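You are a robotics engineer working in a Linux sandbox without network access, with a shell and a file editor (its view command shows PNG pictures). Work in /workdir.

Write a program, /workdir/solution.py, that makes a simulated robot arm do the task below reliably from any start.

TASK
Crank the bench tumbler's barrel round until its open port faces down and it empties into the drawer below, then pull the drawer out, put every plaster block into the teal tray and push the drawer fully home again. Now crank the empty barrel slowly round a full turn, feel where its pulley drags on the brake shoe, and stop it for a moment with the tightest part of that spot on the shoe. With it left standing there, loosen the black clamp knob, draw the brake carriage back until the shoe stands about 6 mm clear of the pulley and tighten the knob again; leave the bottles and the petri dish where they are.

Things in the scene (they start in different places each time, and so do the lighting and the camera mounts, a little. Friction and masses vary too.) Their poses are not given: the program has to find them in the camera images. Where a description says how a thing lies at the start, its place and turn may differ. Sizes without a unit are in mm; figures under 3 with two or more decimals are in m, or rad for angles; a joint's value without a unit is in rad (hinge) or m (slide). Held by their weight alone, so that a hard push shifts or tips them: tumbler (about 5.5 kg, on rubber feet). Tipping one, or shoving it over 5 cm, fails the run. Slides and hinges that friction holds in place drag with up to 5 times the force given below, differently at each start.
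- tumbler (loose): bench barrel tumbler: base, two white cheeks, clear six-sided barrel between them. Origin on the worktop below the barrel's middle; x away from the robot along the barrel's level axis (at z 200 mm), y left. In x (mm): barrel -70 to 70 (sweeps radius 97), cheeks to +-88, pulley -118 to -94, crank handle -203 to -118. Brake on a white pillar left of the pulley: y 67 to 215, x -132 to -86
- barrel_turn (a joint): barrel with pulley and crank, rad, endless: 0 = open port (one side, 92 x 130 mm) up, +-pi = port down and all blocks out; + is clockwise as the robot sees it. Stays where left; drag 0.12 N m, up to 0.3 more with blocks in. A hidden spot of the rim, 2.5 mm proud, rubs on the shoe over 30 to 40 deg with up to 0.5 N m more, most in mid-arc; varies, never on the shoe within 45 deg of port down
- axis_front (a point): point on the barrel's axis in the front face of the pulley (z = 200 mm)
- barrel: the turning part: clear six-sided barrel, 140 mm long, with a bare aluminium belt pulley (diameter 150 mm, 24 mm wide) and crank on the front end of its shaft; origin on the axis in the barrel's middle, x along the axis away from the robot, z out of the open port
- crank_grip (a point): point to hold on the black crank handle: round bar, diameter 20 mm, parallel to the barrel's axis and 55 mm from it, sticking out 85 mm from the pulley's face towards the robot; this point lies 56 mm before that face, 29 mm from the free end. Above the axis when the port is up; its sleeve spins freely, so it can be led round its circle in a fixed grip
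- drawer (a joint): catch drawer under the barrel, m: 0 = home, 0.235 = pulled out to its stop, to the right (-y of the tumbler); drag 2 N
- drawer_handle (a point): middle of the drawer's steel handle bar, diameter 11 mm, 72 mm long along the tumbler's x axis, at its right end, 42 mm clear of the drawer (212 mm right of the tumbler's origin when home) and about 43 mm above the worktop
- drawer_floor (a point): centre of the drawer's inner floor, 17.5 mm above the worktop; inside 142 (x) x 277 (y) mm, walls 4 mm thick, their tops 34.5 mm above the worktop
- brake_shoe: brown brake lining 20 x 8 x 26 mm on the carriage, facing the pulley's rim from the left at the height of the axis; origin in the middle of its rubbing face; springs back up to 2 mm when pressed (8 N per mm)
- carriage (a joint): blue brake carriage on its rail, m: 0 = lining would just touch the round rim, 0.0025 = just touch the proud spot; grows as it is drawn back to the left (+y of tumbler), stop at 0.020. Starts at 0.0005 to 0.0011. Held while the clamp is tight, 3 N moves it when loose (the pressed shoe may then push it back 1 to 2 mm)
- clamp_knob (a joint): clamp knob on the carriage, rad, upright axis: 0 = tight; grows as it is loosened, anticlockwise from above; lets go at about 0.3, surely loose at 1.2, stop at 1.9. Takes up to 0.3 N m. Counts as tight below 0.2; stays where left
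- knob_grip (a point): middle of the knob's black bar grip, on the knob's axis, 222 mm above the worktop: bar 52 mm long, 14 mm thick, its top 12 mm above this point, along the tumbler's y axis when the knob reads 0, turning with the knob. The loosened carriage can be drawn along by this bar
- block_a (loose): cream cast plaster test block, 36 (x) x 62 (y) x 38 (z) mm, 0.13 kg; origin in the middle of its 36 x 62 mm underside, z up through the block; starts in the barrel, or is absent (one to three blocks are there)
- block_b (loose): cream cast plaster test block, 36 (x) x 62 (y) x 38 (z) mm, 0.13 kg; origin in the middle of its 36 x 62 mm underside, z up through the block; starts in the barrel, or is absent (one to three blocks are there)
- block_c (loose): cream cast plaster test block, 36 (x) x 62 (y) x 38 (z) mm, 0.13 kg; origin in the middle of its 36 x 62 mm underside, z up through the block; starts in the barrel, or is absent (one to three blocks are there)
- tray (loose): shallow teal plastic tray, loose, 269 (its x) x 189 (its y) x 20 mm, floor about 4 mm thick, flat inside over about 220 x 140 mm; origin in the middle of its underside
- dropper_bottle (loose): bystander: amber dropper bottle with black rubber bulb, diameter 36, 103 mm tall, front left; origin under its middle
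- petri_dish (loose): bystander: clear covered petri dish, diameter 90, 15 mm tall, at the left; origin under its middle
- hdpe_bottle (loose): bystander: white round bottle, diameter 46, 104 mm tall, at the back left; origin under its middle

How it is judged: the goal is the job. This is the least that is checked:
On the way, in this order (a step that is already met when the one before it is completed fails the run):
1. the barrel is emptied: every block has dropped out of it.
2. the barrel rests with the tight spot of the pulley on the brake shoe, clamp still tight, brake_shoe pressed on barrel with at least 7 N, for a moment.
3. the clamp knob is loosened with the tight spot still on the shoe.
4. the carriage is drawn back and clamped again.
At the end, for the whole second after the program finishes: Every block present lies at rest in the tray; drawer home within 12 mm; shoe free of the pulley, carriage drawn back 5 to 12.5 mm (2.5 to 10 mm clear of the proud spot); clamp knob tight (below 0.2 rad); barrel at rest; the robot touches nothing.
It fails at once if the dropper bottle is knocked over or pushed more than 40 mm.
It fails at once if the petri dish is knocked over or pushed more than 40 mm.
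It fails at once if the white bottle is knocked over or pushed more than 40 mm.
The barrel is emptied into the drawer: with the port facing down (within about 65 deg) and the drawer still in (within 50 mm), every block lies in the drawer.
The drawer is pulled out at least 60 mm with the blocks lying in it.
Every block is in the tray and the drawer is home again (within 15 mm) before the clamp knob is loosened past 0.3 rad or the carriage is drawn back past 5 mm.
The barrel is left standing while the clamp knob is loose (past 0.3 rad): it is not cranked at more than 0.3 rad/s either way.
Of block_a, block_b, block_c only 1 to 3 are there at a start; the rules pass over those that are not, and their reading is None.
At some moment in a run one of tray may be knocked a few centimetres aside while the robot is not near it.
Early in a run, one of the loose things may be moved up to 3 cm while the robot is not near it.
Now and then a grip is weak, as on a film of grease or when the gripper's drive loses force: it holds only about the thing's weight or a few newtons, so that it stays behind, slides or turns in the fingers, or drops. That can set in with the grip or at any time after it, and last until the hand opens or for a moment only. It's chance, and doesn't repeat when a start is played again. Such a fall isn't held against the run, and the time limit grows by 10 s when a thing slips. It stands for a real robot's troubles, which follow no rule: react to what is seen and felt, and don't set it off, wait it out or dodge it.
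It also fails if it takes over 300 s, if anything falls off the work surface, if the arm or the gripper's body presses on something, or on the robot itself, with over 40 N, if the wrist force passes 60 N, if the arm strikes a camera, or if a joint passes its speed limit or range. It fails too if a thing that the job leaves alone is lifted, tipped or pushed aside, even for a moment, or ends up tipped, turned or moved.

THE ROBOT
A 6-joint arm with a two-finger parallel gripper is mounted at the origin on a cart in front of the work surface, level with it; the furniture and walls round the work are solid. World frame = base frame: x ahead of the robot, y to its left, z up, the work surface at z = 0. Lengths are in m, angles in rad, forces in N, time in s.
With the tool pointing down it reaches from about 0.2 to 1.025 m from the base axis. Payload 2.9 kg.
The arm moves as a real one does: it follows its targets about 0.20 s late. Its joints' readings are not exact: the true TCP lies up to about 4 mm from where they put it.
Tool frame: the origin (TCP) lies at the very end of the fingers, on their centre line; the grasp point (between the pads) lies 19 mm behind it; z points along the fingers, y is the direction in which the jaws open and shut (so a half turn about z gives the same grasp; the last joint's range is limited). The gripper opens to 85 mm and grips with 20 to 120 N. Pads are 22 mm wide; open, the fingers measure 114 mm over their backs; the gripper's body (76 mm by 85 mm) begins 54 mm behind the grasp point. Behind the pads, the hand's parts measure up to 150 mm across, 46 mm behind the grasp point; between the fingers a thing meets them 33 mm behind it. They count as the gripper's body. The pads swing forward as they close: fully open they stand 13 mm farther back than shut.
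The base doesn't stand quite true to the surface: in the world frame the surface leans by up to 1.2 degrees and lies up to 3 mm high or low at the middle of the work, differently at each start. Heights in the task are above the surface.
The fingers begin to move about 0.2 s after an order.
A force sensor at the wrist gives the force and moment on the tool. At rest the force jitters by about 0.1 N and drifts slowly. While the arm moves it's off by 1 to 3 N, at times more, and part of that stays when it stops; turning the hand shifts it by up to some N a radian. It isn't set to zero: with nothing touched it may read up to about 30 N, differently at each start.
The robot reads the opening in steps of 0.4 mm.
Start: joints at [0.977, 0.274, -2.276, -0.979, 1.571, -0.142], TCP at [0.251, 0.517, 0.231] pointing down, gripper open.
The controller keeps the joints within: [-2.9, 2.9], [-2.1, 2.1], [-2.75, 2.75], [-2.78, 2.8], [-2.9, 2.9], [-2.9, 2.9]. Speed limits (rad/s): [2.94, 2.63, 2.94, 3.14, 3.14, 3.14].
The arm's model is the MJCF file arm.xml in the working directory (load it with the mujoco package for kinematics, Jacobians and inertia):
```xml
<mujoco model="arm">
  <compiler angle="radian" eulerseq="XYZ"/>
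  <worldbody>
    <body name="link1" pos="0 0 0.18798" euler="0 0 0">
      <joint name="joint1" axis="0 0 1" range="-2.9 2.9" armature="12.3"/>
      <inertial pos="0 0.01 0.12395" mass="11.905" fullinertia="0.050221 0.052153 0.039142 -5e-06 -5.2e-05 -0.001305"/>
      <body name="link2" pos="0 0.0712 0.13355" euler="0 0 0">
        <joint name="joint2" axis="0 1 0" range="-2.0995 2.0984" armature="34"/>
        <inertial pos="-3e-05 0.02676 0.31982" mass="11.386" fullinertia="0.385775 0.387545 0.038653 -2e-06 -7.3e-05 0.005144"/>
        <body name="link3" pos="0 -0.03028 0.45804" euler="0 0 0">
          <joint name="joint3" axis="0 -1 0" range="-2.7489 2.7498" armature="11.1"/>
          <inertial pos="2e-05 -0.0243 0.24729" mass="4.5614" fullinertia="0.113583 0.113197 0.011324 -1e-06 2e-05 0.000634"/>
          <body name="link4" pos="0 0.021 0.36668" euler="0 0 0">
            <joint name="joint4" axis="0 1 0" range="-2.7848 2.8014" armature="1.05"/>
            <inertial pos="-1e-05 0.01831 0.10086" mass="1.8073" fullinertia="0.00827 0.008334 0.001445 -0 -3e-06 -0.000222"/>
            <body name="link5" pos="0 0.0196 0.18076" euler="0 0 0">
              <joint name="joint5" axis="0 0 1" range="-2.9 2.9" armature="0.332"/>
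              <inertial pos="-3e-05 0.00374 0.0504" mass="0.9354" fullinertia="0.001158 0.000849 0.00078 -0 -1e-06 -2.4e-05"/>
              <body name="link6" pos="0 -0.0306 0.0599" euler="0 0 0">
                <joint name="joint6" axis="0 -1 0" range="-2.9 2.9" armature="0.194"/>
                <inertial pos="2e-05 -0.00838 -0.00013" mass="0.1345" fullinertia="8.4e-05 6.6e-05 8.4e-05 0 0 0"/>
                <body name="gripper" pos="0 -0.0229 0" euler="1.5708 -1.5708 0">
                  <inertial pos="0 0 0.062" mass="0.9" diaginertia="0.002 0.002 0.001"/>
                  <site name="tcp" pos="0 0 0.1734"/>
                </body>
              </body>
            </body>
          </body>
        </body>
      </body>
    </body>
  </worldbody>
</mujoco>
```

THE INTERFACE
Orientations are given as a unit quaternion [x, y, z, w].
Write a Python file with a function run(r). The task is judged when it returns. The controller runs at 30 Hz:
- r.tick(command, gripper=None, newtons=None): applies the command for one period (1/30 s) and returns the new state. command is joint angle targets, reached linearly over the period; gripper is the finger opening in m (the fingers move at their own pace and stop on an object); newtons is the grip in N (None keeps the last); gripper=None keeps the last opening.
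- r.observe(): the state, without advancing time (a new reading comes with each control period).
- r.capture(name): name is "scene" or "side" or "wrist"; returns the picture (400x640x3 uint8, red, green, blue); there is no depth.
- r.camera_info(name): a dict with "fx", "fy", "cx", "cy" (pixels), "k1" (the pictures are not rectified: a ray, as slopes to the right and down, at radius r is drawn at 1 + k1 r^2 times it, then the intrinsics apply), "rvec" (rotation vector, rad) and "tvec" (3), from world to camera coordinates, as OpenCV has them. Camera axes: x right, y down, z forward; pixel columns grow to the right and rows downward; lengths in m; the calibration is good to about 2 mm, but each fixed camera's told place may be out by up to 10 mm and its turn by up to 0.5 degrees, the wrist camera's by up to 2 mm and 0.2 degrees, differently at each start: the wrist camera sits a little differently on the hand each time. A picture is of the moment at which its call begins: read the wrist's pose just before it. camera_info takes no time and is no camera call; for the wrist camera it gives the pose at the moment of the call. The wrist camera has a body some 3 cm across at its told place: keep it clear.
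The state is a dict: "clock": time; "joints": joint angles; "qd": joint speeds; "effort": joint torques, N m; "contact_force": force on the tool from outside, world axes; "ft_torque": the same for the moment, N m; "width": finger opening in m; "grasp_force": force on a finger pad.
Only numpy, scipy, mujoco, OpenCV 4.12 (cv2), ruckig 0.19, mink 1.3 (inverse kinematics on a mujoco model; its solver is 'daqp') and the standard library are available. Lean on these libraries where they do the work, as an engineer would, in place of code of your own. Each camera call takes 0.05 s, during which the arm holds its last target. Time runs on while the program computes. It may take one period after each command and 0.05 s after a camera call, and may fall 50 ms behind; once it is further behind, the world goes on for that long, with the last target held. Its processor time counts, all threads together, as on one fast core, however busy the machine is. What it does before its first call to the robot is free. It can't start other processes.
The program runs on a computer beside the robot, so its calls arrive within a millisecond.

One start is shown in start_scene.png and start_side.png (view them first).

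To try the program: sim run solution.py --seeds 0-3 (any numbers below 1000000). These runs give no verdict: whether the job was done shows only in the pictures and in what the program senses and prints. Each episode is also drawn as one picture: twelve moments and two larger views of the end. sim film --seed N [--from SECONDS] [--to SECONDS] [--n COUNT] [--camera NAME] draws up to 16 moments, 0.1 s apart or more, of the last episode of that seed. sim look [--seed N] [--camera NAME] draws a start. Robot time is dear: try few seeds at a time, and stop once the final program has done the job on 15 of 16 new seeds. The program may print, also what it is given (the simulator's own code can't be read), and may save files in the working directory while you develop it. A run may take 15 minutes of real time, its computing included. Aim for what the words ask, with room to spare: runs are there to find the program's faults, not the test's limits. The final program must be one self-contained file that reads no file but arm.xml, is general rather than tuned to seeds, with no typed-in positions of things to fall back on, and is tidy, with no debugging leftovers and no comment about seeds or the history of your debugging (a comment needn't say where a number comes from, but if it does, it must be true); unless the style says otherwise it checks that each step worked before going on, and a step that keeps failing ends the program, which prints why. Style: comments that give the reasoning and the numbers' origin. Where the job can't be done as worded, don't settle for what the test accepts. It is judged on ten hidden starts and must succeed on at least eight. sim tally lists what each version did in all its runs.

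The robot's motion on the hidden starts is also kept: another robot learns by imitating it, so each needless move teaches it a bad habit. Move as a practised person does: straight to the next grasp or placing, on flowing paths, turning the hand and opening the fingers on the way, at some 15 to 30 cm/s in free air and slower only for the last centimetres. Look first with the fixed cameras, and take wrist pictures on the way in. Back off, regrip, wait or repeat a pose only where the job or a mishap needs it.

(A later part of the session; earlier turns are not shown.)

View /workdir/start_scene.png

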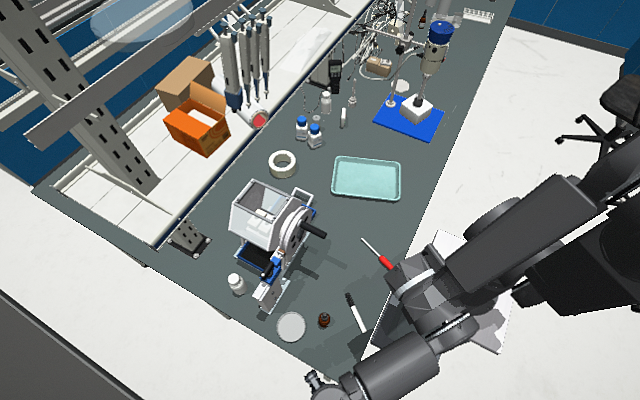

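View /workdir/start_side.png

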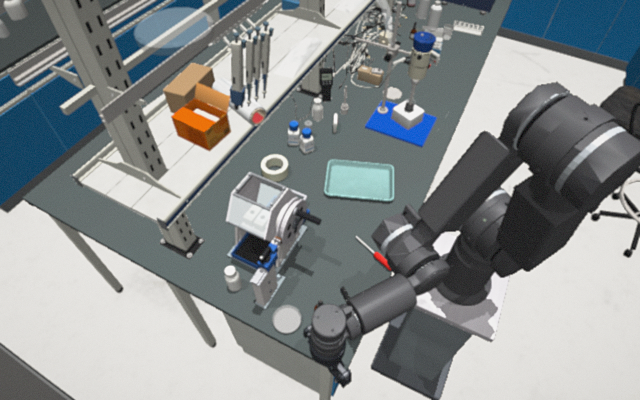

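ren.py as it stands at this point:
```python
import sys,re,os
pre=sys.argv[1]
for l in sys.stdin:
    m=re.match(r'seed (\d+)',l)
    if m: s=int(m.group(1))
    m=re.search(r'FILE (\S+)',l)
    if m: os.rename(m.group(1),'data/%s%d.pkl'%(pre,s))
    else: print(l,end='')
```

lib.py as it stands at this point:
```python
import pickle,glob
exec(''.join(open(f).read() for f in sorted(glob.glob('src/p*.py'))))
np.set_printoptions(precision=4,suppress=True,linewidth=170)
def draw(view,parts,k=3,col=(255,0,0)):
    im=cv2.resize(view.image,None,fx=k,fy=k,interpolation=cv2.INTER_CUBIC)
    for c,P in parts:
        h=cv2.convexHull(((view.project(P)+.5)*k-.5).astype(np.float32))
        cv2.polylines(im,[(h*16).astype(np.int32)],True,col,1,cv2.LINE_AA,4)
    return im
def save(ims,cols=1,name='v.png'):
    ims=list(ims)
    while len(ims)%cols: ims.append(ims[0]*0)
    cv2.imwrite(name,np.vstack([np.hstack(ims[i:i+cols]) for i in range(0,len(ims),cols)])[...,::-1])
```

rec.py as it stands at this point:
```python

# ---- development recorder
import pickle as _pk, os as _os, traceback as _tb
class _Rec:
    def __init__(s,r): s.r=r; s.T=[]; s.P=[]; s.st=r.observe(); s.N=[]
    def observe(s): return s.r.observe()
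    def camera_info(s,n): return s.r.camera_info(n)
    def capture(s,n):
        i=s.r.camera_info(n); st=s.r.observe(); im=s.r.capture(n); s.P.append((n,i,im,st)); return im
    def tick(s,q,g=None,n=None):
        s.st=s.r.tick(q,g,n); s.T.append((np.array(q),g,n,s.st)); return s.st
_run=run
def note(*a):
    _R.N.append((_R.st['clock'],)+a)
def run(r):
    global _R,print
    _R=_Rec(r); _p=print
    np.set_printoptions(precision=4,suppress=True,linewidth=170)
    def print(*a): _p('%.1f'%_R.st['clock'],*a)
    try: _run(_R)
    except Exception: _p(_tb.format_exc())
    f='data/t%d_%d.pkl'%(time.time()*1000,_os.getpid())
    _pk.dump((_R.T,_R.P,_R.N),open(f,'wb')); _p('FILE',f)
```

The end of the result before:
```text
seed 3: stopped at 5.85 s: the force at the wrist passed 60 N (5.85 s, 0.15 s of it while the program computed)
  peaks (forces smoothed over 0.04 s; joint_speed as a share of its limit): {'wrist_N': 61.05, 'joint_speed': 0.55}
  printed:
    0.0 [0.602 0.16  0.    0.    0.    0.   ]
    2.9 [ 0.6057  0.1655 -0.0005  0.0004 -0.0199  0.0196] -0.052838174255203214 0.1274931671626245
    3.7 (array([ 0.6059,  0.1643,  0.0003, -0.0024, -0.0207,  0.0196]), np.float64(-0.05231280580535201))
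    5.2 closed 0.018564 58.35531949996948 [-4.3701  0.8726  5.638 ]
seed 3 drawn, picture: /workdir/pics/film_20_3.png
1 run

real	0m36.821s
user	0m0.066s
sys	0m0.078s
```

```bash
cd /workdir; sim film --seed 3 --from 3.5 --to 5.85 --n 9 --camera wrist; ls data | tail -3
```

View /workdir/pics/film_20_3.png

```text
picture: /workdir/pics/part_0_3.png
g7.pkl
g8.pkl
g9.pkl
```

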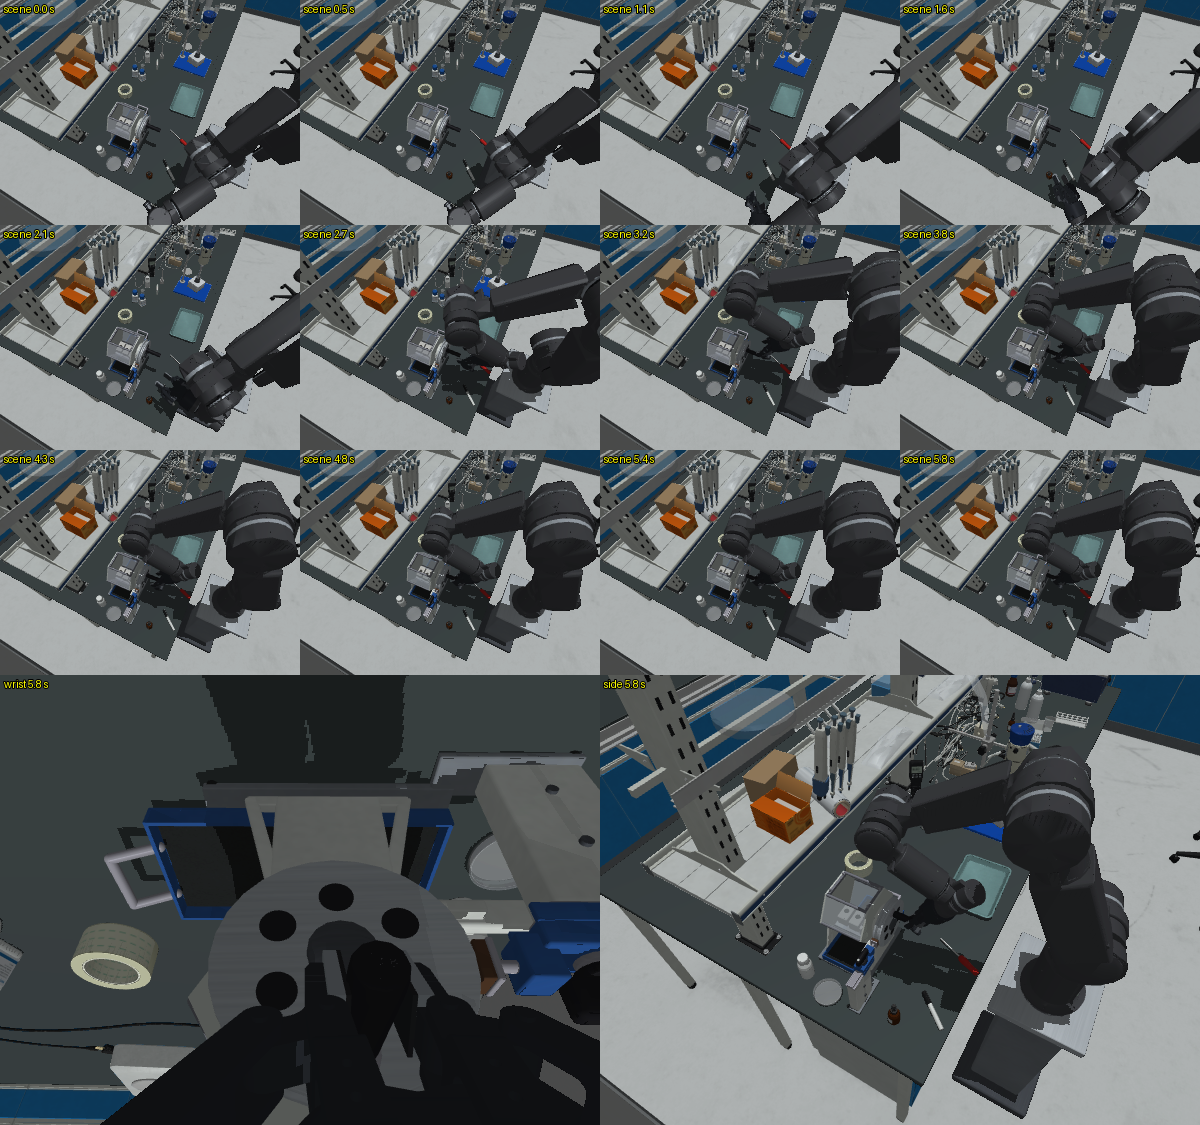

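```bash
cd /workdir; cat > rec.py <<'E'

# ---- development recorder
import pickle as _pk, os as _os, traceback as _tb
class _Rec:
    def __init__(s,r):
        s.r=r; f='data/t%d_%d.pkl'%(time.time()*1000,_os.getpid()); s.f=open(f,'wb',buffering=0); print('FILE',f); s.st=r.observe()
    def put(s,*a): s.f.write(_pk.dumps(a))
    def observe(s): return s.r.observe()
    def camera_info(s,n): return s.r.camera_info(n)
    def capture(s,n):
        i=s.r.camera_info(n); st=s.r.observe(); im=s.r.capture(n); s.put('P',n,i,im,st); return im
    def tick(s,q,g=None,n=None):
        s.st=s.r.tick(q,g,n); s.put('T',np.array(q),g,n,s.st); return s.st
_run=run
def note(*a):
    _R.put('N',_R.st['clock'],*a)
def run(r):
    global _R,print
    _R=_Rec(r); _p=print
    np.set_printoptions(precision=4,suppress=True,linewidth=170)
    def print(*a): _p('%.1f'%_R.st['clock'],*a)
    try: _run(_R)
    except Exception: _p(_tb.format_exc())
E
cat >> lib.py <<'E'
def load(n):
    o={'T':[],'P':[],'N':[]}
    with open('data/%s.pkl'%n,'rb') as f:
        while True:
            try: a=pickle.load(f)
            except Exception: break
            o[a[0]].append(a[1:])
    return o['T'],o['P'],o['N']
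class Fake:
    def __init__(s,st): s.st=st
    def observe(s): return s.st
    def camera_info(s,n): return s.p[1]
    def capture(s,n): return s.p[2]
_arm=None
def getarm(st):
    global _arm
    if _arm is None: _arm=Arm(Fake(st))
    return _arm
def view(p):
    a=getarm(p[3]); a.robot.p=p; a.state=p[3]; return a.look(p[0])
def plot(series,w=900,h=260,title=''):
    im=np.full((h,w,3),255,np.uint8); xs=np.concatenate([s[0] for s in series]); ys=np.concatenate([s[1] for s in series])
    x0,x1,y0,y1=xs.min(),xs.max()+1e-9,ys.min(),ys.max()+1e-9
    f=lambda x,y:np.c_[45+(np.asarray(x)-x0)/(x1-x0)*(w-55),h-20-(np.asarray(y)-y0)/(y1-y0)*(h-35)]
    for y in np.linspace(y0,y1,5): p=f([x0,x1],[y,y]).astype(int); cv2.line(im,p[0],p[1],(220,220,220)); cv2.putText(im,'%.3g'%y,(0,p[0][1]+4),0,.4,(0,0,0))
    for x in np.linspace(x0,x1,9): p=f([x,x],[y0,y1]).astype(int); cv2.line(im,p[0],p[1],(220,220,220)); cv2.putText(im,'%.4g'%x,(p[0][0]-18,h-4),0,.4,(0,0,0))
    for s,c in zip(series,[(220,0,0),(0,150,0),(0,0,220),(0,0,0),(200,120,0),(150,0,200)]): cv2.polylines(im,[(f(*s)*16).astype(np.int32)],False,c,1,cv2.LINE_AA,4)
    cv2.putText(im,title,(60,12),0,.45,(0,0,0)); return im
E
cat src/p*.py job0.py rec.py > dev.py; time sim run dev.py --seeds 3 | python3 ren.py r
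cat > a.py <<'E'
from lib import *
T,P,N=load('r3'); a=getarm(T[0][3])
for q,g,n,s in T[-62:]:
    print('%.2f'%s['clock'],a.forward(q)[0]*1000,a.forward(s['joints'])[0]*1000,s['contact_force']-T[-62][3]['contact_force'],'%.4f %.1f'%(s['width'],s['grasp_force']))
E
python3 a.py
```

```text
seed 3: stopped at 5.70 s: the force at the wrist passed 60 N (5.7 s)
  peaks (forces smoothed over 0.04 s; joint_speed as a share of its limit): {'wrist_N': 61.34, 'joint_speed': 0.55}
  printed:
    0.0 [0.602 0.16  0.    0.    0.    0.   ]
    2.7 [ 0.6057  0.1654 -0.0005  0.0002 -0.0197  0.0194] -0.05282979012762097 0.1274931671626245
    3.5 (array([ 0.6058,  0.1644,  0.0004, -0.0022, -0.0208,  0.0197]), np.float64(-0.05192601610589604))
    5.1 closed 0.018207 58.355029821395874 [-3.8552  1.1616  5.4787]
seed 3 drawn, picture: /workdir/pics/film_21_3.png
1 run
3.63 [430.0058 164.3682 248.0064] [423.8805 163.4684 269.0621] [0. 0. 0.] 0.0600 0.0
3.67 [431.082  164.5555 244.5162] [425.0838 163.6569 265.8014] [-0.2237  0.1957  0.5558] 0.0600 0.0
3.70 [432.0272 164.7199 241.4505] [426.2252 163.8425 262.334 ] [0.0279 0.4543 0.3086] 0.0600 0.0
3.73 [432.7871 164.8521 238.9861] [427.2787 163.9964 258.6873] [-0.0045  0.4249  0.8547] 0.0600 0.0
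3.77 [433.3149 164.9439 237.2744] [428.2602 164.1467 254.9754] [0.1789 0.5121 0.6053] 0.0600 0.0
3.80 [433.6298 164.9986 236.2499] [429.1654 164.2658 251.3119] [ 0.1501  0.9944 -0.144 ] 0.0600 0.0
3.83 [433.7888 165.0264 235.7366] [429.976  164.3722 247.8471] [ 0.12    0.7297 -0.2115] 0.0600 0.0
3.87 [433.8442 165.036  235.5578] [430.6631 164.4453 244.6994] [-0.2566  0.6052 -0.4094] 0.0600 0.0
3.90 [433.8506 165.0372 235.5368] [431.2528 164.5103 242.0295] [ 0.0536  0.3029 -0.1626] 0.0600 0.0
3.93 [433.8506 165.0372 235.5368] [431.7293 164.5641 239.8924] [ 0.1758  0.4317 -0.0373] 0.0600 0.0
3.97 [433.8506 165.0372 235.5368] [432.142  164.6226 238.3012] [-0.1321  0.6275 -0.0546] 0.0600 0.0
4.00 [433.8506 165.0372 235.5368] [432.521  164.6908 237.2305] [0.1781 0.1327 0.0368] 0.0600 0.0
4.03 [433.8506 165.0372 235.5368] [432.8577 164.7628 236.5798] [-0.1232  0.1831 -0.0574] 0.0600 0.0
4.07 [433.8506 165.0372 235.5368] [433.1691 164.8361 236.246 ] [-0.2049  0.1558  0.1635] 0.0600 0.0
4.10 [433.8506 165.0372 235.5368] [433.4493 164.9221 236.1443] [-0.4801  0.2883  0.5443] 0.0600 0.0
4.13 [433.8506 165.0372 235.5368] [433.6594 164.982  236.0789] [-0.256   0.1645  0.3096] 0.0600 0.0
4.17 [433.8506 165.0372 235.5368] [433.8098 165.0306 236.0317] [-0.2332  0.3325  0.364 ] 0.0600 0.0
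4.20 [433.8506 165.0372 235.5368] [433.9038 165.0676 235.9989] [-0.0657  0.3021  0.3636] 0.0600 0.0
4.23 [433.8506 165.0372 235.5368] [433.9581 165.0815 235.958 ] [-0.2681  0.3354  0.4382] 0.0600 0.0
4.27 [433.8506 165.0372 235.5368] [433.9722 165.0847 235.9169] [-0.0936  0.4578  0.3284] 0.0600 0.0
4.30 [433.8506 165.0372 235.5368] [433.9622 165.0965 235.8791] [-0.2438  0.3932  0.4771] 0.0600 0.0
4.33 [433.8506 165.0372 235.5368] [433.9505 165.0828 235.8528] [-0.5471  0.2126  0.1165] 0.0564 0.0
4.37 [433.8506 165.0372 235.5368] [433.9303 165.0825 235.82  ] [-0.3952  0.2332  0.3016] 0.0518 0.0
4.40 [433.8506 165.0372 235.5368] [433.9202 165.0836 235.8005] [-0.3931  0.2398  0.387 ] 0.0468 0.0
4.43 [433.8506 165.0372 235.5368] [433.9137 165.0815 235.7857] [-0.4901  0.1582  0.3518] 0.0418 0.0
4.47 [433.8506 165.0372 235.5368] [433.9185 165.0759 235.7783] [-0.4713  0.3155  0.313 ] 0.0368 0.0
4.50 [433.8506 165.0372 235.5368] [433.907  165.0849 235.7761] [-0.5345  0.2119  0.3477] 0.0318 0.0
4.53 [433.8506 165.0372 235.5368] [433.9086 165.0813 235.767 ] [-0.5869  0.184   0.4151] 0.0268 0.0
4.57 [433.8506 165.0372 235.5368] [433.854  164.9249 235.7607] [ -3.3157 -18.8865   1.9314] 0.0218 9.0
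4.60 [433.8523 164.9496 235.5369] [433.7339 165.3234 235.6996] [-6.3309  8.5236  2.658 ] 0.0186 58.5
4.63 [433.8517 164.9844 235.5369] [433.6644 165.5223 235.6296] [-4.0811  0.7461  5.2898] 0.0182 58.3
4.67 [433.8517 164.9844 235.5369] [433.6577 165.508  235.6212] [-4.0302  1.3925  5.653 ] 0.0182 58.4
4.70 [433.8517 164.9844 235.5369] [433.6652 165.5135 235.6267] [-4.1409  1.5241  5.8512] 0.0182 58.4
4.73 [433.8517 164.9844 235.5369] [433.6567 165.5172 235.6277] [-4.1605  1.3941  5.6578] 0.0182 58.4
4.77 [433.8517 164.9844 235.5369] [433.6574 165.5146 235.631 ] [-4.0559  1.353   5.5933] 0.0182 58.4
4.80 [433.8517 164.9844 235.5369] [433.6694 165.5098 235.6319] [-4.1021  1.2775  5.5565] 0.0182 58.4
4.83 [433.8517 164.9844 235.5369] [433.6606 165.515  235.6298] [-4.0609  1.3574  5.5249] 0.0182 58.4
4.87 [433.8517 164.9844 235.5369] [433.671  165.5133 235.636 ] [-4.156   1.413   5.6462] 0.0182 58.4
4.90 [433.8517 164.9844 235.5369] [433.6643 165.5077 235.6263] [-4.1868  1.2741  5.6214] 0.0182 58.4
4.93 [433.8517 164.9844 235.5369] [433.6651 165.5137 235.6284] [-4.1035  1.341   5.5547] 0.0182 58.4
4.97 [433.8517 164.9844 235.5369] [433.6556 165.5156 235.6336] [-4.0839  1.3925  5.626 ] 0.0182 58.4
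5.00 [433.8517 164.9844 235.5369] [433.6578 165.5105 235.6313] [-4.1482  1.3689  5.4668] 0.0182 58.4
5.03 [433.8517 164.9844 235.5369] [433.6621 165.5128 235.6355] [-4.0529  1.4004  5.5428] 0.0182 58.4
5.07 [433.8517 164.9844 235.5369] [433.6525 165.5134 235.6271] [-4.0232  1.2914  5.6357] 0.0182 58.4
5.10 [433.8517 164.9844 235.5369] [433.6575 165.5138 235.6314] [-4.0127  1.3516  5.6505] 0.0182 58.4
5.13 [433.8402 164.9827 235.5573] [433.6674 165.5117 235.6322] [-4.0392  1.2669  5.5698] 0.0182 58.4
5.17 [433.8288 164.9648 235.5782] [433.6546 165.5099 235.6307] [-4.0709  1.3755  5.4722] 0.0182 58.4
5.20 [433.818  164.9142 235.6004] [433.6533 165.5168 235.6309] [-4.0379  1.2985  5.5209] 0.0182 58.4
5.23 [433.8081 164.8149 235.6251] [433.6546 165.5104 235.6316] [-4.0662  1.3949  5.5396] 0.0182 58.4
5.27 [433.7993 164.6505 235.6529] [433.6571 165.5097 235.6357] [-4.0262  1.33    5.4962] 0.0182 58.4
5.30 [433.7921 164.4047 235.6835] [433.6562 165.5156 235.633 ] [-4.1627  1.3357  5.522 ] 0.0182 58.4
5.33 [433.7861 164.0612 235.7167] [433.6546 165.5125 235.6282] [-3.9869  1.4134  5.5882] 0.0182 58.4
5.37 [433.7829 163.604  235.7514] [433.666  165.5066 235.6329] [-4.0758  1.5004  5.6386] 0.0182 58.4
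5.40 [433.7817 163.0249 235.7847] [433.6769 165.4454 235.6189] [-5.4756  4.5014  5.9472] 0.0182 58.5
5.43 [433.7772 162.3233 235.8152] [433.7204 165.3036 235.6248] [-7.1455  7.1098  6.9669] 0.0182 58.6
5.47 [433.7663 161.4998 235.8412] [433.674  165.0514 235.5624] [-6.0964  6.4921 10.7966] 0.0182 58.7
5.50 [433.7633 160.5552 235.8704] [433.5865 164.8548 235.4408] [-4.0544  7.3014 15.7852] 0.0186 59.1
5.53 [433.7733 159.4903 235.9027] [433.5079 164.5598 235.3108] [-3.7013  8.2391 21.9057] 0.0186 59.6
5.57 [433.788  158.306  235.9365] [433.4619 164.0978 235.1825] [-5.0014  8.5266 29.4067] 0.0186 60.2
5.60 [433.7991 157.0106 235.9714] [433.4347 163.482  235.0354] [-6.9372  9.173  37.7295] 0.0186 61.0
5.63 [433.8033 155.6203 236.0054] [433.3735 162.797  234.8466] [-8.6111  9.9587 47.6618] 0.0186 62.0
5.67 [433.8017 154.1517 236.0413] [433.29   162.0187 234.6238] [-10.3969  11.0127  59.1552] 0.0186 63.0

real	0m28.588s
user	0m0.088s
sys	0m0.013s
```

```bash
cd /workdir; cat > a.py <<'E'
from lib import *
T,P,N=load('r3'); a=getarm(T[0][3])
q0=T[-22][0]
for q,g,n,s in T[-36:-30]+T[-20:]:
    print('%.2f'%s['clock'],np.round((q-q0)*1000,2),np.round((s['joints']-q0)*1000,2),np.round(s['effort']-T[-40][3]['effort'],1))
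S,L=pickle.load(open('data/e1.pkl','rb'))
Q=np.array([l[0] for l in L]); A=np.array([l[1]['joints'] for l in L]); t=np.array([l[1]['clock'] for l in L]); V=np.array([l[1]['qd'] for l in L])
from scipy.optimize import least_squares
from scipy.signal import lsim, lfilter
# fine grid with holds
tt=np.arange(0,t[-1]+.1,.002); tk=np.c_[t-DT,t].ravel()+np.tile([1e-6,0],len(t))
ims=[]
for j in range(6):
    u=np.interp(tt,tk,np.c_[np.r_[Q[0,j],Q[:-1,j]],Q[:,j]].ravel())-Q[0,j]
    def sim(p):
        y=u
        for tau in p[1:]:
            k=np.exp(-.002/max(tau,1e-4)); y=lfilter([1-k],[1,-k],y)
        return np.interp(t-p[0],tt,y)+Q[0,j]
    s=least_squares(lambda p:sim(p)-A[:,j],[.1,.06,.03]); print(j,s.x,s.x.sum(),s.fun.std())
    ims.append(plot([(t,-s.fun*1000),(t,V[:,j]*3)],1800,250,'j%d'%(j+1)))
save(ims)
E
python3 a.py
```

View /workdir/v.png

```text
4.50 [0.11 0.03 0.06 0.02 0.   0.11] [ 0.18 -0.42  0.16  0.08  0.01  0.11] [-0.1  1.9 -0.1  0.  -0.   0. ]
4.53 [0.11 0.03 0.06 0.02 0.   0.11] [ 0.17 -0.41  0.14  0.06  0.    0.11] [-0.2  2.4 -0.2  0.  -0.  -0. ]
4.57 [0.11 0.03 0.06 0.02 0.   0.11] [ 0.06 -0.41  0.05  0.19  0.39  0.1 ] [ 0.3  2.9  0.2 -0.  -0.  -0. ]
4.60 [-0.07 -0.02 -0.04 -0.01  0.   -0.07] [ 0.22 -0.44 -0.07  0.13 -1.13 -0.04] [ 0.7  3.   1.4 -0.   1.4  0.1]
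4.63 [0. 0. 0. 0. 0. 0.] [ 0.02 -0.42 -0.17  0.12 -2.49 -0.16] [ 0.5  3.5  1.3 -0.   1.4  0.1]
4.67 [0. 0. 0. 0. 0. 0.] [-0.01 -0.41 -0.19  0.13 -2.5  -0.16] [ 0.3  3.9  0.9 -0.1  1.4  0.1]
5.03 [0. 0. 0. 0. 0. 0.] [-0.   -0.43 -0.18  0.13 -2.49 -0.16] [ 0.2  4.3  0.8 -0.1  1.5  0.1]
5.07 [0. 0. 0. 0. 0. 0.] [-0.   -0.42 -0.19  0.14 -2.5  -0.14] [ 0.2  4.3  0.8 -0.1  1.5  0.1]
5.10 [0. 0. 0. 0. 0. 0.] [-0.01 -0.43 -0.19  0.13 -2.51 -0.15] [ 0.2  4.3  0.8 -0.1  1.5  0.1]
5.13 [-0.04 -0.06 -0.03  0.02 -0.08 -0.01] [-0.01 -0.42 -0.17  0.13 -2.49 -0.15] [ 0.2  4.3  0.8 -0.1  1.5  0.1]
5.17 [-0.08 -0.12 -0.06  0.04 -0.11 -0.05] [-0.   -0.43 -0.2   0.13 -2.49 -0.16] [ 0.1  4.2  0.8 -0.1  1.5  0.1]
5.20 [-0.22 -0.22 -0.14  0.04 -0.19 -0.16] [ 0.01 -0.43 -0.19  0.13 -2.49 -0.16] [ 0.1  4.   0.7 -0.1  1.5  0.1]
5.23 [-0.5  -0.37 -0.29  0.01 -0.35 -0.4 ] [-0.   -0.43 -0.19  0.14 -2.49 -0.15] [-0.1  3.7  0.7 -0.1  1.5  0.1]
5.27 [-0.98 -0.6  -0.54 -0.07 -0.63 -0.79] [-0.01 -0.44 -0.19  0.14 -2.51 -0.16] [-0.6  3.1  0.5 -0.1  1.4  0.1]
5.30 [-1.69 -0.91 -0.91 -0.2  -1.04 -1.37] [-0.   -0.43 -0.19  0.13 -2.51 -0.15] [-1.6  2.1  0.2 -0.1  1.4  0. ]
5.33 [-2.69 -1.33 -1.42 -0.41 -1.62 -2.2 ] [-0.01 -0.42 -0.19  0.13 -2.51 -0.16] [-3.2  0.8 -0.4 -0.1  1.3 -0. ]
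5.37 [-4.03 -1.87 -2.11 -0.7  -2.39 -3.3 ] [-0.02 -0.43 -0.18  0.12 -2.49 -0.15] [-4.8 -1.1 -1.2 -0.2  1.2 -0.1]
5.40 [-5.72 -2.54 -2.98 -1.09 -3.38 -4.69] [-0.2  -0.4  -0.19  0.15 -2.58 -0.16] [-4.6 -3.7 -2.4 -0.4  1.1 -0.3]
5.43 [-7.78 -3.34 -4.05 -1.59 -4.57 -6.38] [-0.54 -0.43 -0.22  0.15 -2.63 -0.46] [-6.4 -7.2 -3.3 -0.6  0.9 -0.2]
5.47 [-10.19  -4.28  -5.34  -2.2   -5.97  -8.37] [-1.07 -0.45 -0.49  0.16 -2.68 -1.8 ] [ -7.3 -11.5  -2.7  -0.9   0.7   0.1]
5.50 [-12.98  -5.33  -6.77  -2.89  -7.58 -10.65] [-1.87 -0.47 -0.9   0.13 -3.57 -2.8 ] [ -7.8 -16.9  -3.3  -1.4   1.    0.1]
5.53 [-16.13  -6.48  -8.35  -3.65  -9.41 -13.24] [-2.99 -0.49 -1.34  0.16 -4.68 -3.65] [ -8.4 -23.2  -5.   -2.    1.2  -0. ]
5.57 [-19.64  -7.75 -10.08  -4.48 -11.45 -16.13] [-4.37 -0.51 -1.8   0.22 -5.59 -4.87] [ -9.  -30.5  -6.9  -2.7   1.1  -0. ]
5.60 [-23.5   -9.13 -11.97  -5.39 -13.68 -19.29] [-6.11 -0.53 -2.35  0.26 -6.52 -6.43] [ -9.8 -38.8  -8.6  -3.6   1.    0. ]
5.63 [-27.64 -10.61 -14.02  -6.37 -16.09 -22.69] [-8.15 -0.56 -3.03  0.33 -7.81 -8.29] [-10.8 -48.1 -10.4  -4.6   1.   -0. ]
5.67 [-32.02 -12.18 -16.17  -7.39 -18.64 -26.28] [-10.52  -0.6   -3.84   0.39  -9.37 -10.39] [-11.7 -58.3 -12.3  -5.7   1.1  -0. ]
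0 [0.1089 0.0958 0.0001] 0.20481183911159342 0.00229348203173976
1 [0.0916 0.0576 0.0575] 0.20667946940570495 0.003945972118667671
2 [0.08   0.0615 0.0615] 0.20310115028052794 0.0031091821740121595
3 [0.0864 0.1108 0.0002] 0.19748161630617347 0.002128150556039457
4 [0.0753 0.1104 0.0116] 0.19729386483974212 0.0006075517899494804
5 [0.0854 0.1142 0.0001] 0.19969954367404616 0.0017467226769260346
```

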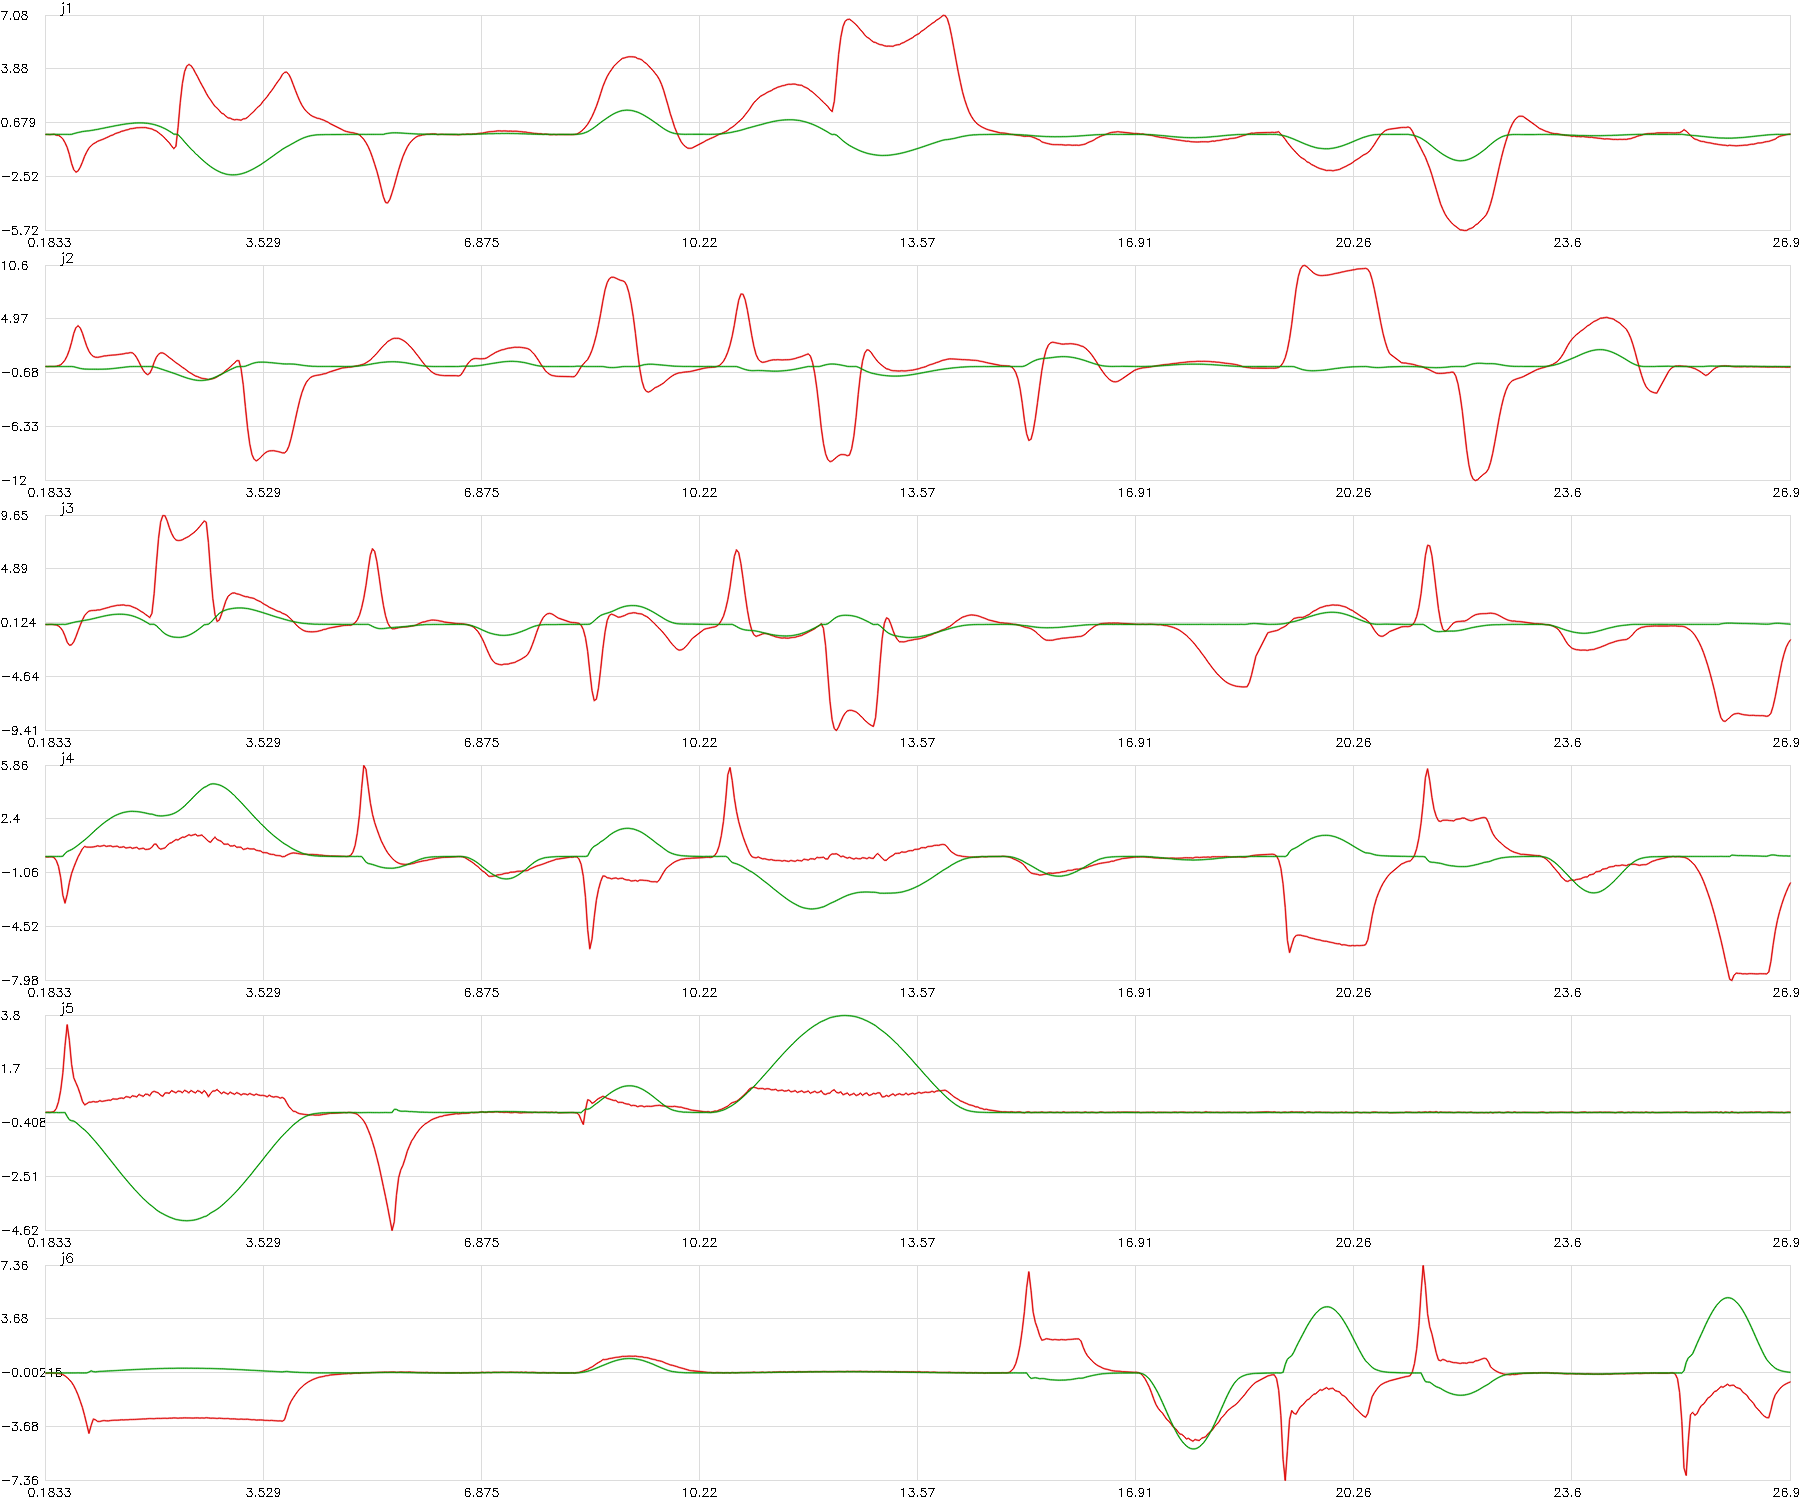

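```bash
cd /workdir; cat > a.py <<'E'
from lib import *
S,L=pickle.load(open('data/e1.pkl','rb'))
Q=np.array([l[0] for l in L]); A=np.array([l[1]['joints'] for l in L]); t=np.array([l[1]['clock'] for l in L]); V=np.array([l[1]['qd'] for l in L]); E=np.array([l[1]['effort'] for l in L])
m=mujoco.MjModel.from_xml_path('arm.xml'); d=mujoco.MjData(m); G=[];I=[]
Acc=np.gradient(V,t,axis=0)
for q,v,ac in zip(A,V,Acc):
    d.qpos[:]=q; d.qvel[:]=v; d.qacc[:]=ac; mujoco.mj_inverse(m,d); G.append(d.qfrc_bias.copy()); I.append(d.qfrc_inverse.copy())
G=np.array(G);I=np.array(I)
from scipy.signal import lfilter
tt=np.arange(0,t[-1]+.1,.002); tk=np.c_[t-DT,t].ravel()+np.tile([1e-6,0],len(t))
ims=[]
for j in range(6):
    u=np.interp(tt,tk,np.c_[np.r_[Q[0,j],Q[:-1,j]],Q[:,j]].ravel())-Q[0,j]
    k=np.exp(-.002/.115); y=np.interp(t-.083,tt,lfilter([1-k],[1,-k],u))+Q[0,j]
    f=E[:,j]-I[:,j]; sc=np.abs(f).max()
    ims.append(plot([(t,f),(t,np.clip(V[:,j]*10,-1,1)*sc*.5),(t,(y-A[:,j])*100*sc)],1900,300,'j%d friction red; v green; err blue (10mrad=%.1f)'%(j+1,sc)))
save(ims)
E
python3 a.py
```

View /workdir/v.png

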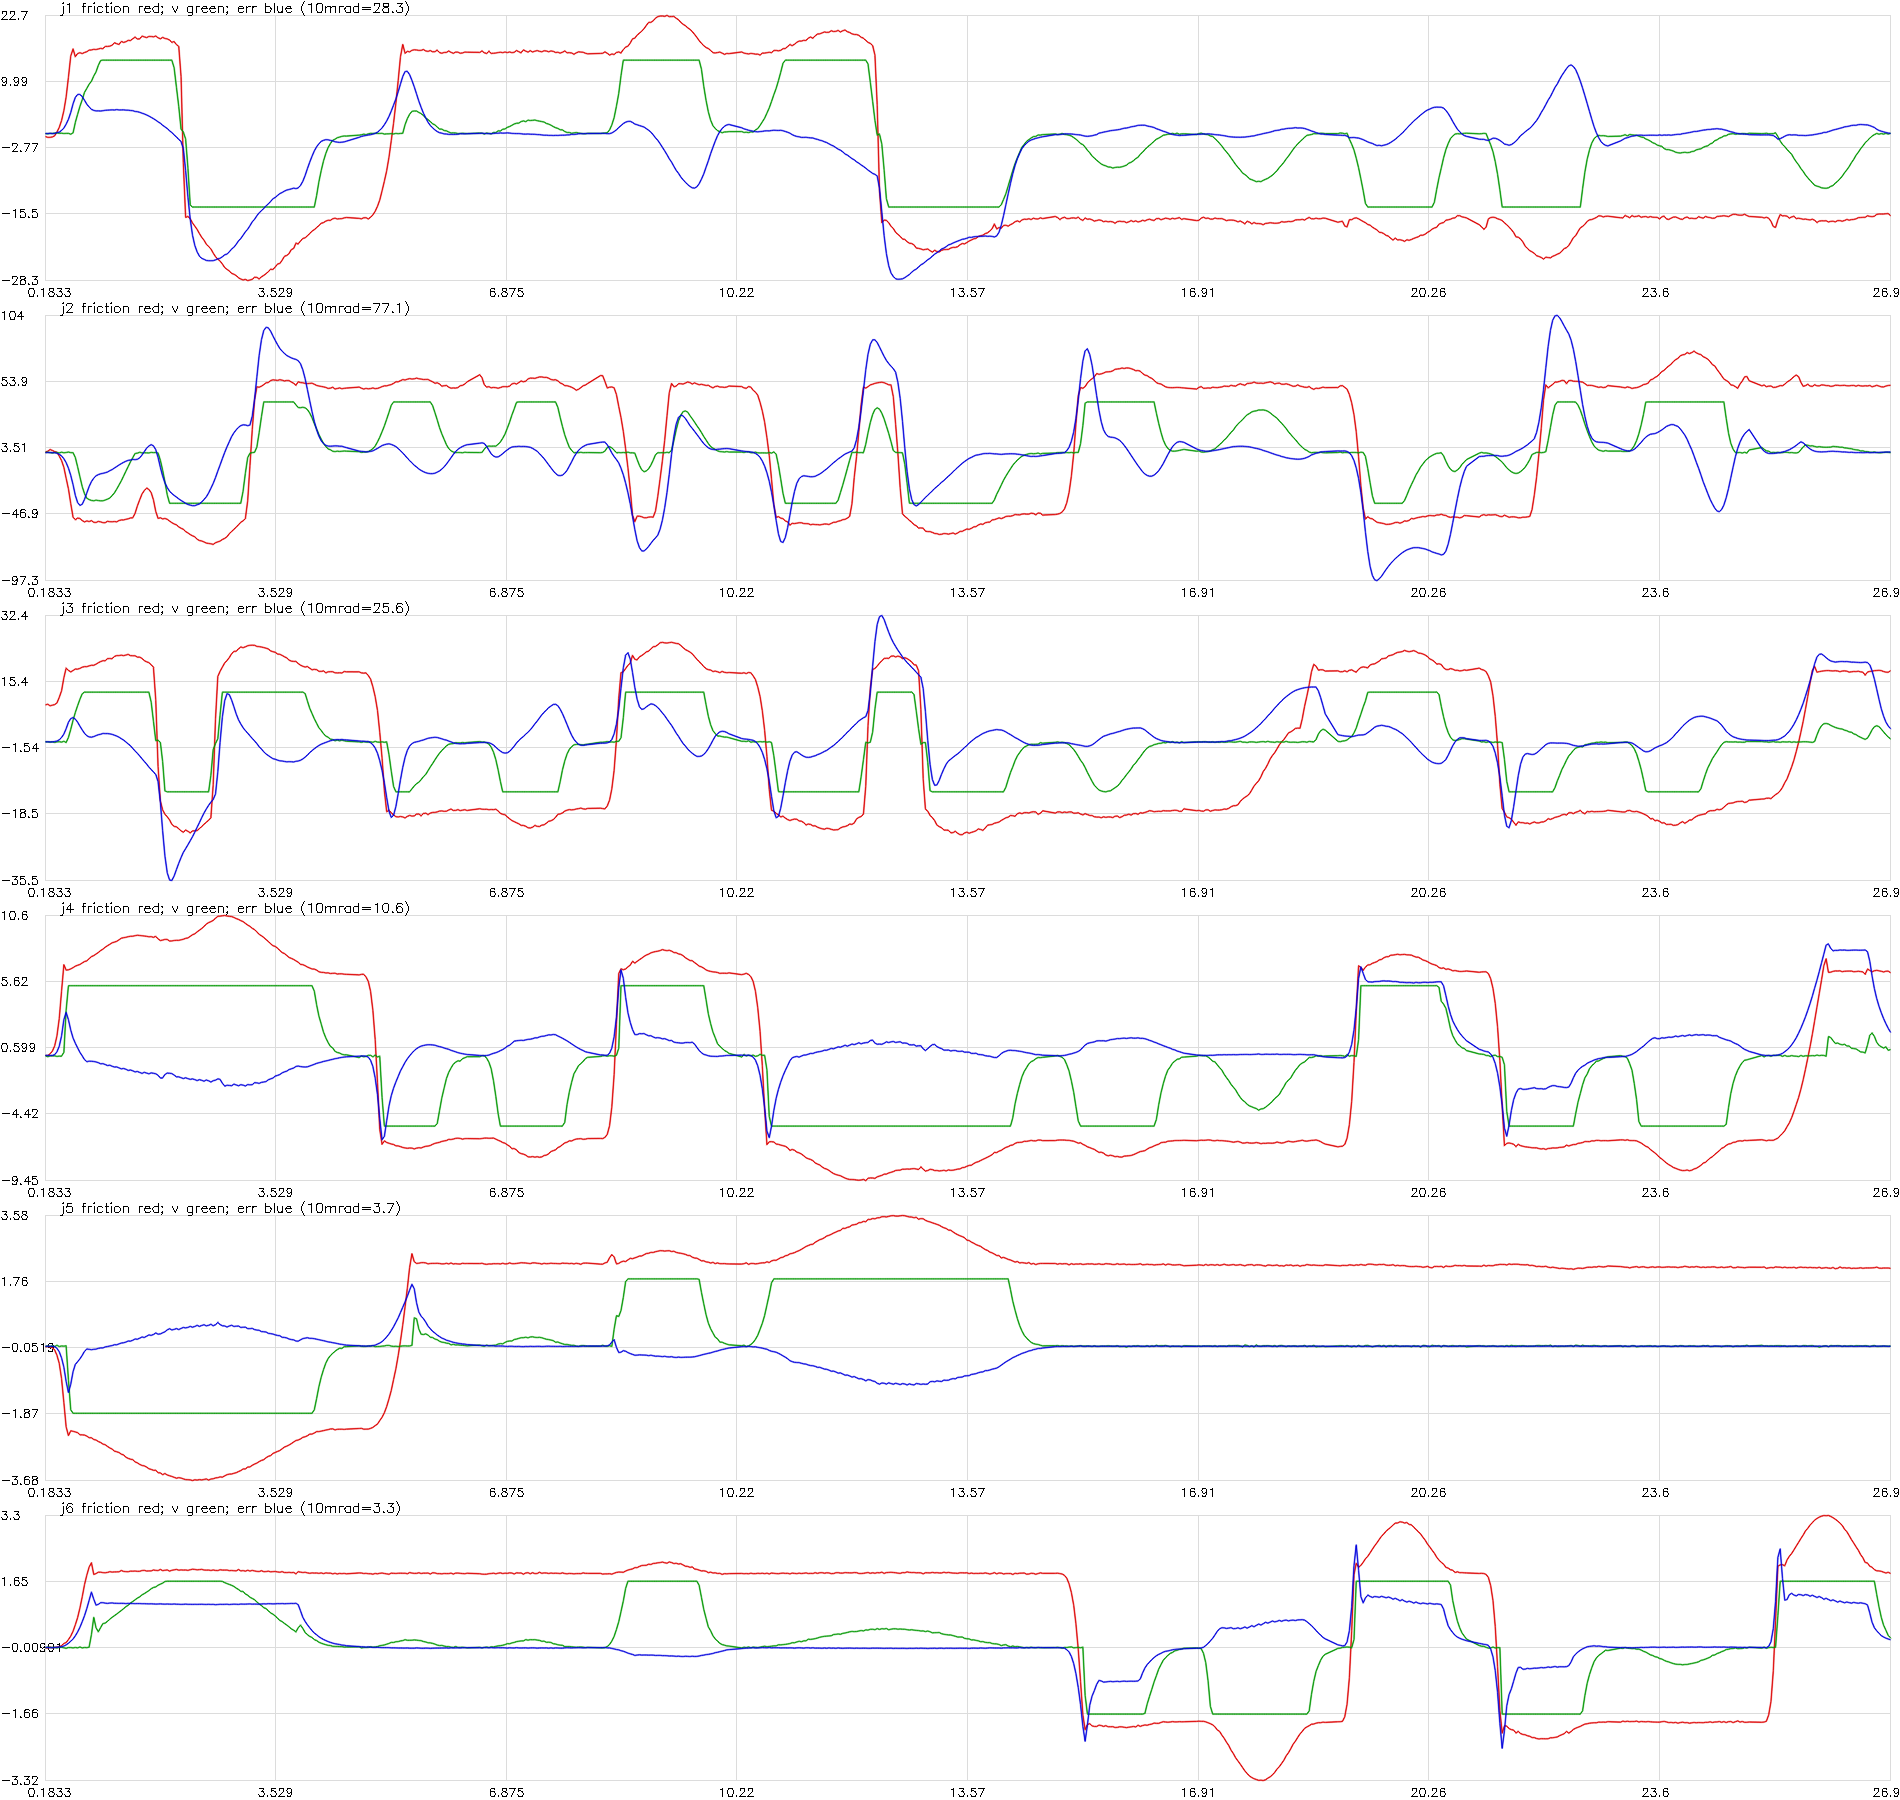

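```bash
cd /workdir; cat > idn.py <<'E'
from lib import *
from scipy.signal import lfilter
from scipy.optimize import least_squares
m=mujoco.MjModel.from_xml_path('arm.xml'); d=mujoco.MjData(m)
def prep(Q,St):
    A=np.array([s['joints'] for s in St]); t=np.array([s['clock'] for s in St]); V=np.array([s['qd'] for s in St]); E=np.array([s['effort'] for s in St]); G=[]
    for q,v in zip(A,V):
        d.qpos[:]=q; d.qvel[:]=v; mujoco.mj_forward(m,d); G.append(d.qfrc_bias.copy())
    h=.001; tt=np.arange(0,t[-1]+.1,h); tk=np.c_[t-DT,t].ravel()+np.tile([1e-6,0],len(t))
    U=np.array([np.interp(tt,tk,np.c_[np.r_[Q[0,j],Q[:-1,j]],Q[:,j]].ravel()) for j in range(6)]).T
    return t,A,V,E-np.array(G),tt,U
S,L=pickle.load(open('data/e1.pkl','rb')); D1=prep(np.array([l[0] for l in L]),[l[1] for l in L])
T,P,N=load('r3'); D3=prep(np.array([l[0] for l in T]),[l[3] for l in T])
segs=[(D1,4.3,6.6),(D1,7.6,8.7),(D1,9.9,10.8),(D1,14.6,15.6),(D1,16.2,17),(D1,18.6,19.2),(D1,21.1,21.6),(D3,4.0,5.7)]
def res(p,show=False):
    out=[]
    for j in range(6):
        X_=[];y=[]
        for i,(D,a,b) in enumerate(segs):
            t,A,V,E,tt,U=D; r=U[:,j]-U[0,j]
            for tau in p[1:]:
                k=np.exp(-.001/abs(tau)); r=lfilter([1-k],[1,-k],r)
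            k=(t>a)&(t<b); tk=t[k]; e=np.interp(tk-p[0],tt,r)+U[0,j]-A[k,j]; rd=np.interp(tk-p[0],tt,np.gradient(r,.001))
            I=np.r_[0,np.cumsum((e[1:]+e[:-1])/2*np.diff(tk))]; o=np.zeros((len(e),len(segs))); o[:,i]=1
            X_.append(np.c_[e,I,rd,-V[k,j],o]); y.append(E[k,j])
        X_=np.vstack(X_); y=np.concatenate(y); c=np.linalg.lstsq(X_,y,rcond=None)[0]; r_=X_@c-y; out.append(r_/[16,48,19,6.3,2.3,1.85][j])
        if show: print(j,'kp ki kdr kd',c[:4],'Ti',c[0]/c[1],'D',2*[16,48,19,6.3,2.3,1.85][j]/c[0],'rms',r_.std())
    return np.concatenate(out)
for p0 in ([.083,.115],[.05,.1,.05]):
    s=least_squares(res,p0,diff_step=1e-3); print(s.x,s.x.sum(),s.fun.std()); res(s.x,True)
E
python3 idn.py
```

```text
[0.074  0.1175] 0.19146046622888657 0.12059924471193988
0 kp ki kdr kd [ 4350.0694 17907.33     315.3796   338.8398] Ti 0.24292115925286578 D 0.007356204539624382 rms 0.9997523068501737
1 kp ki kdr kd [ 9486.6514 23980.0602   521.0611   512.6298] Ti 0.3956058226157479 D 0.010119482165334114 rms 1.8200811501949683
2 kp ki kdr kd [ 3992.3439 15295.7009   185.6519   202.2107] Ti 0.2610108481855012 D 0.00951821820649713 rms 0.718203098149371
3 kp ki kdr kd [1759.4931 6289.4383   31.7791   37.5156] Ti 0.2797536103577093 D 0.0071611534667390606 rms 0.4182068971419817
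4 kp ki kdr kd [ 326.145  1354.5405   14.4049    6.9913] Ti 0.24077904271764744 D 0.014104157476635851 rms 0.6291269681007531
5 kp ki kdr kd [ 447.6963 1314.2312    5.0711    5.2763] Ti 0.3406526319073178 D 0.008264530518204005 rms 0.06584974464781113
[0.0345 0.0787 0.0787] 0.19189321606018583 0.11875802616943697
0 kp ki kdr kd [ 4363.8276 17770.443    297.7525   309.5819] Ti 0.2455666204083906 D 0.0073330119079039295 rms 0.9673536372312832
1 kp ki kdr kd [ 9558.6159 23782.7241   514.0524   483.3015] Ti 0.40191425799620006 D 0.010043295070019881 rms 1.6764862154197038
2 kp ki kdr kd [ 3961.1896 15249.0871   185.4233   191.6313] Ti 0.2597656901015468 D 0.009593077745588414 rms 0.6734702871034423
3 kp ki kdr kd [1681.3254 6186.0467   32.957    33.3983] Ti 0.2717931904239966 D 0.007494087900103435 rms 0.34240314173621955
4 kp ki kdr kd [ 350.7741 1331.4062   13.1824    5.7164] Ti 0.26346134537584454 D 0.013113854429838761 rms 0.6283110579423054
5 kp ki kdr kd [ 433.8571 1388.7935    3.8767    3.7448] Ti 0.3123985249133244 D 0.008528154501783885 rms 0.055766348333362366
```

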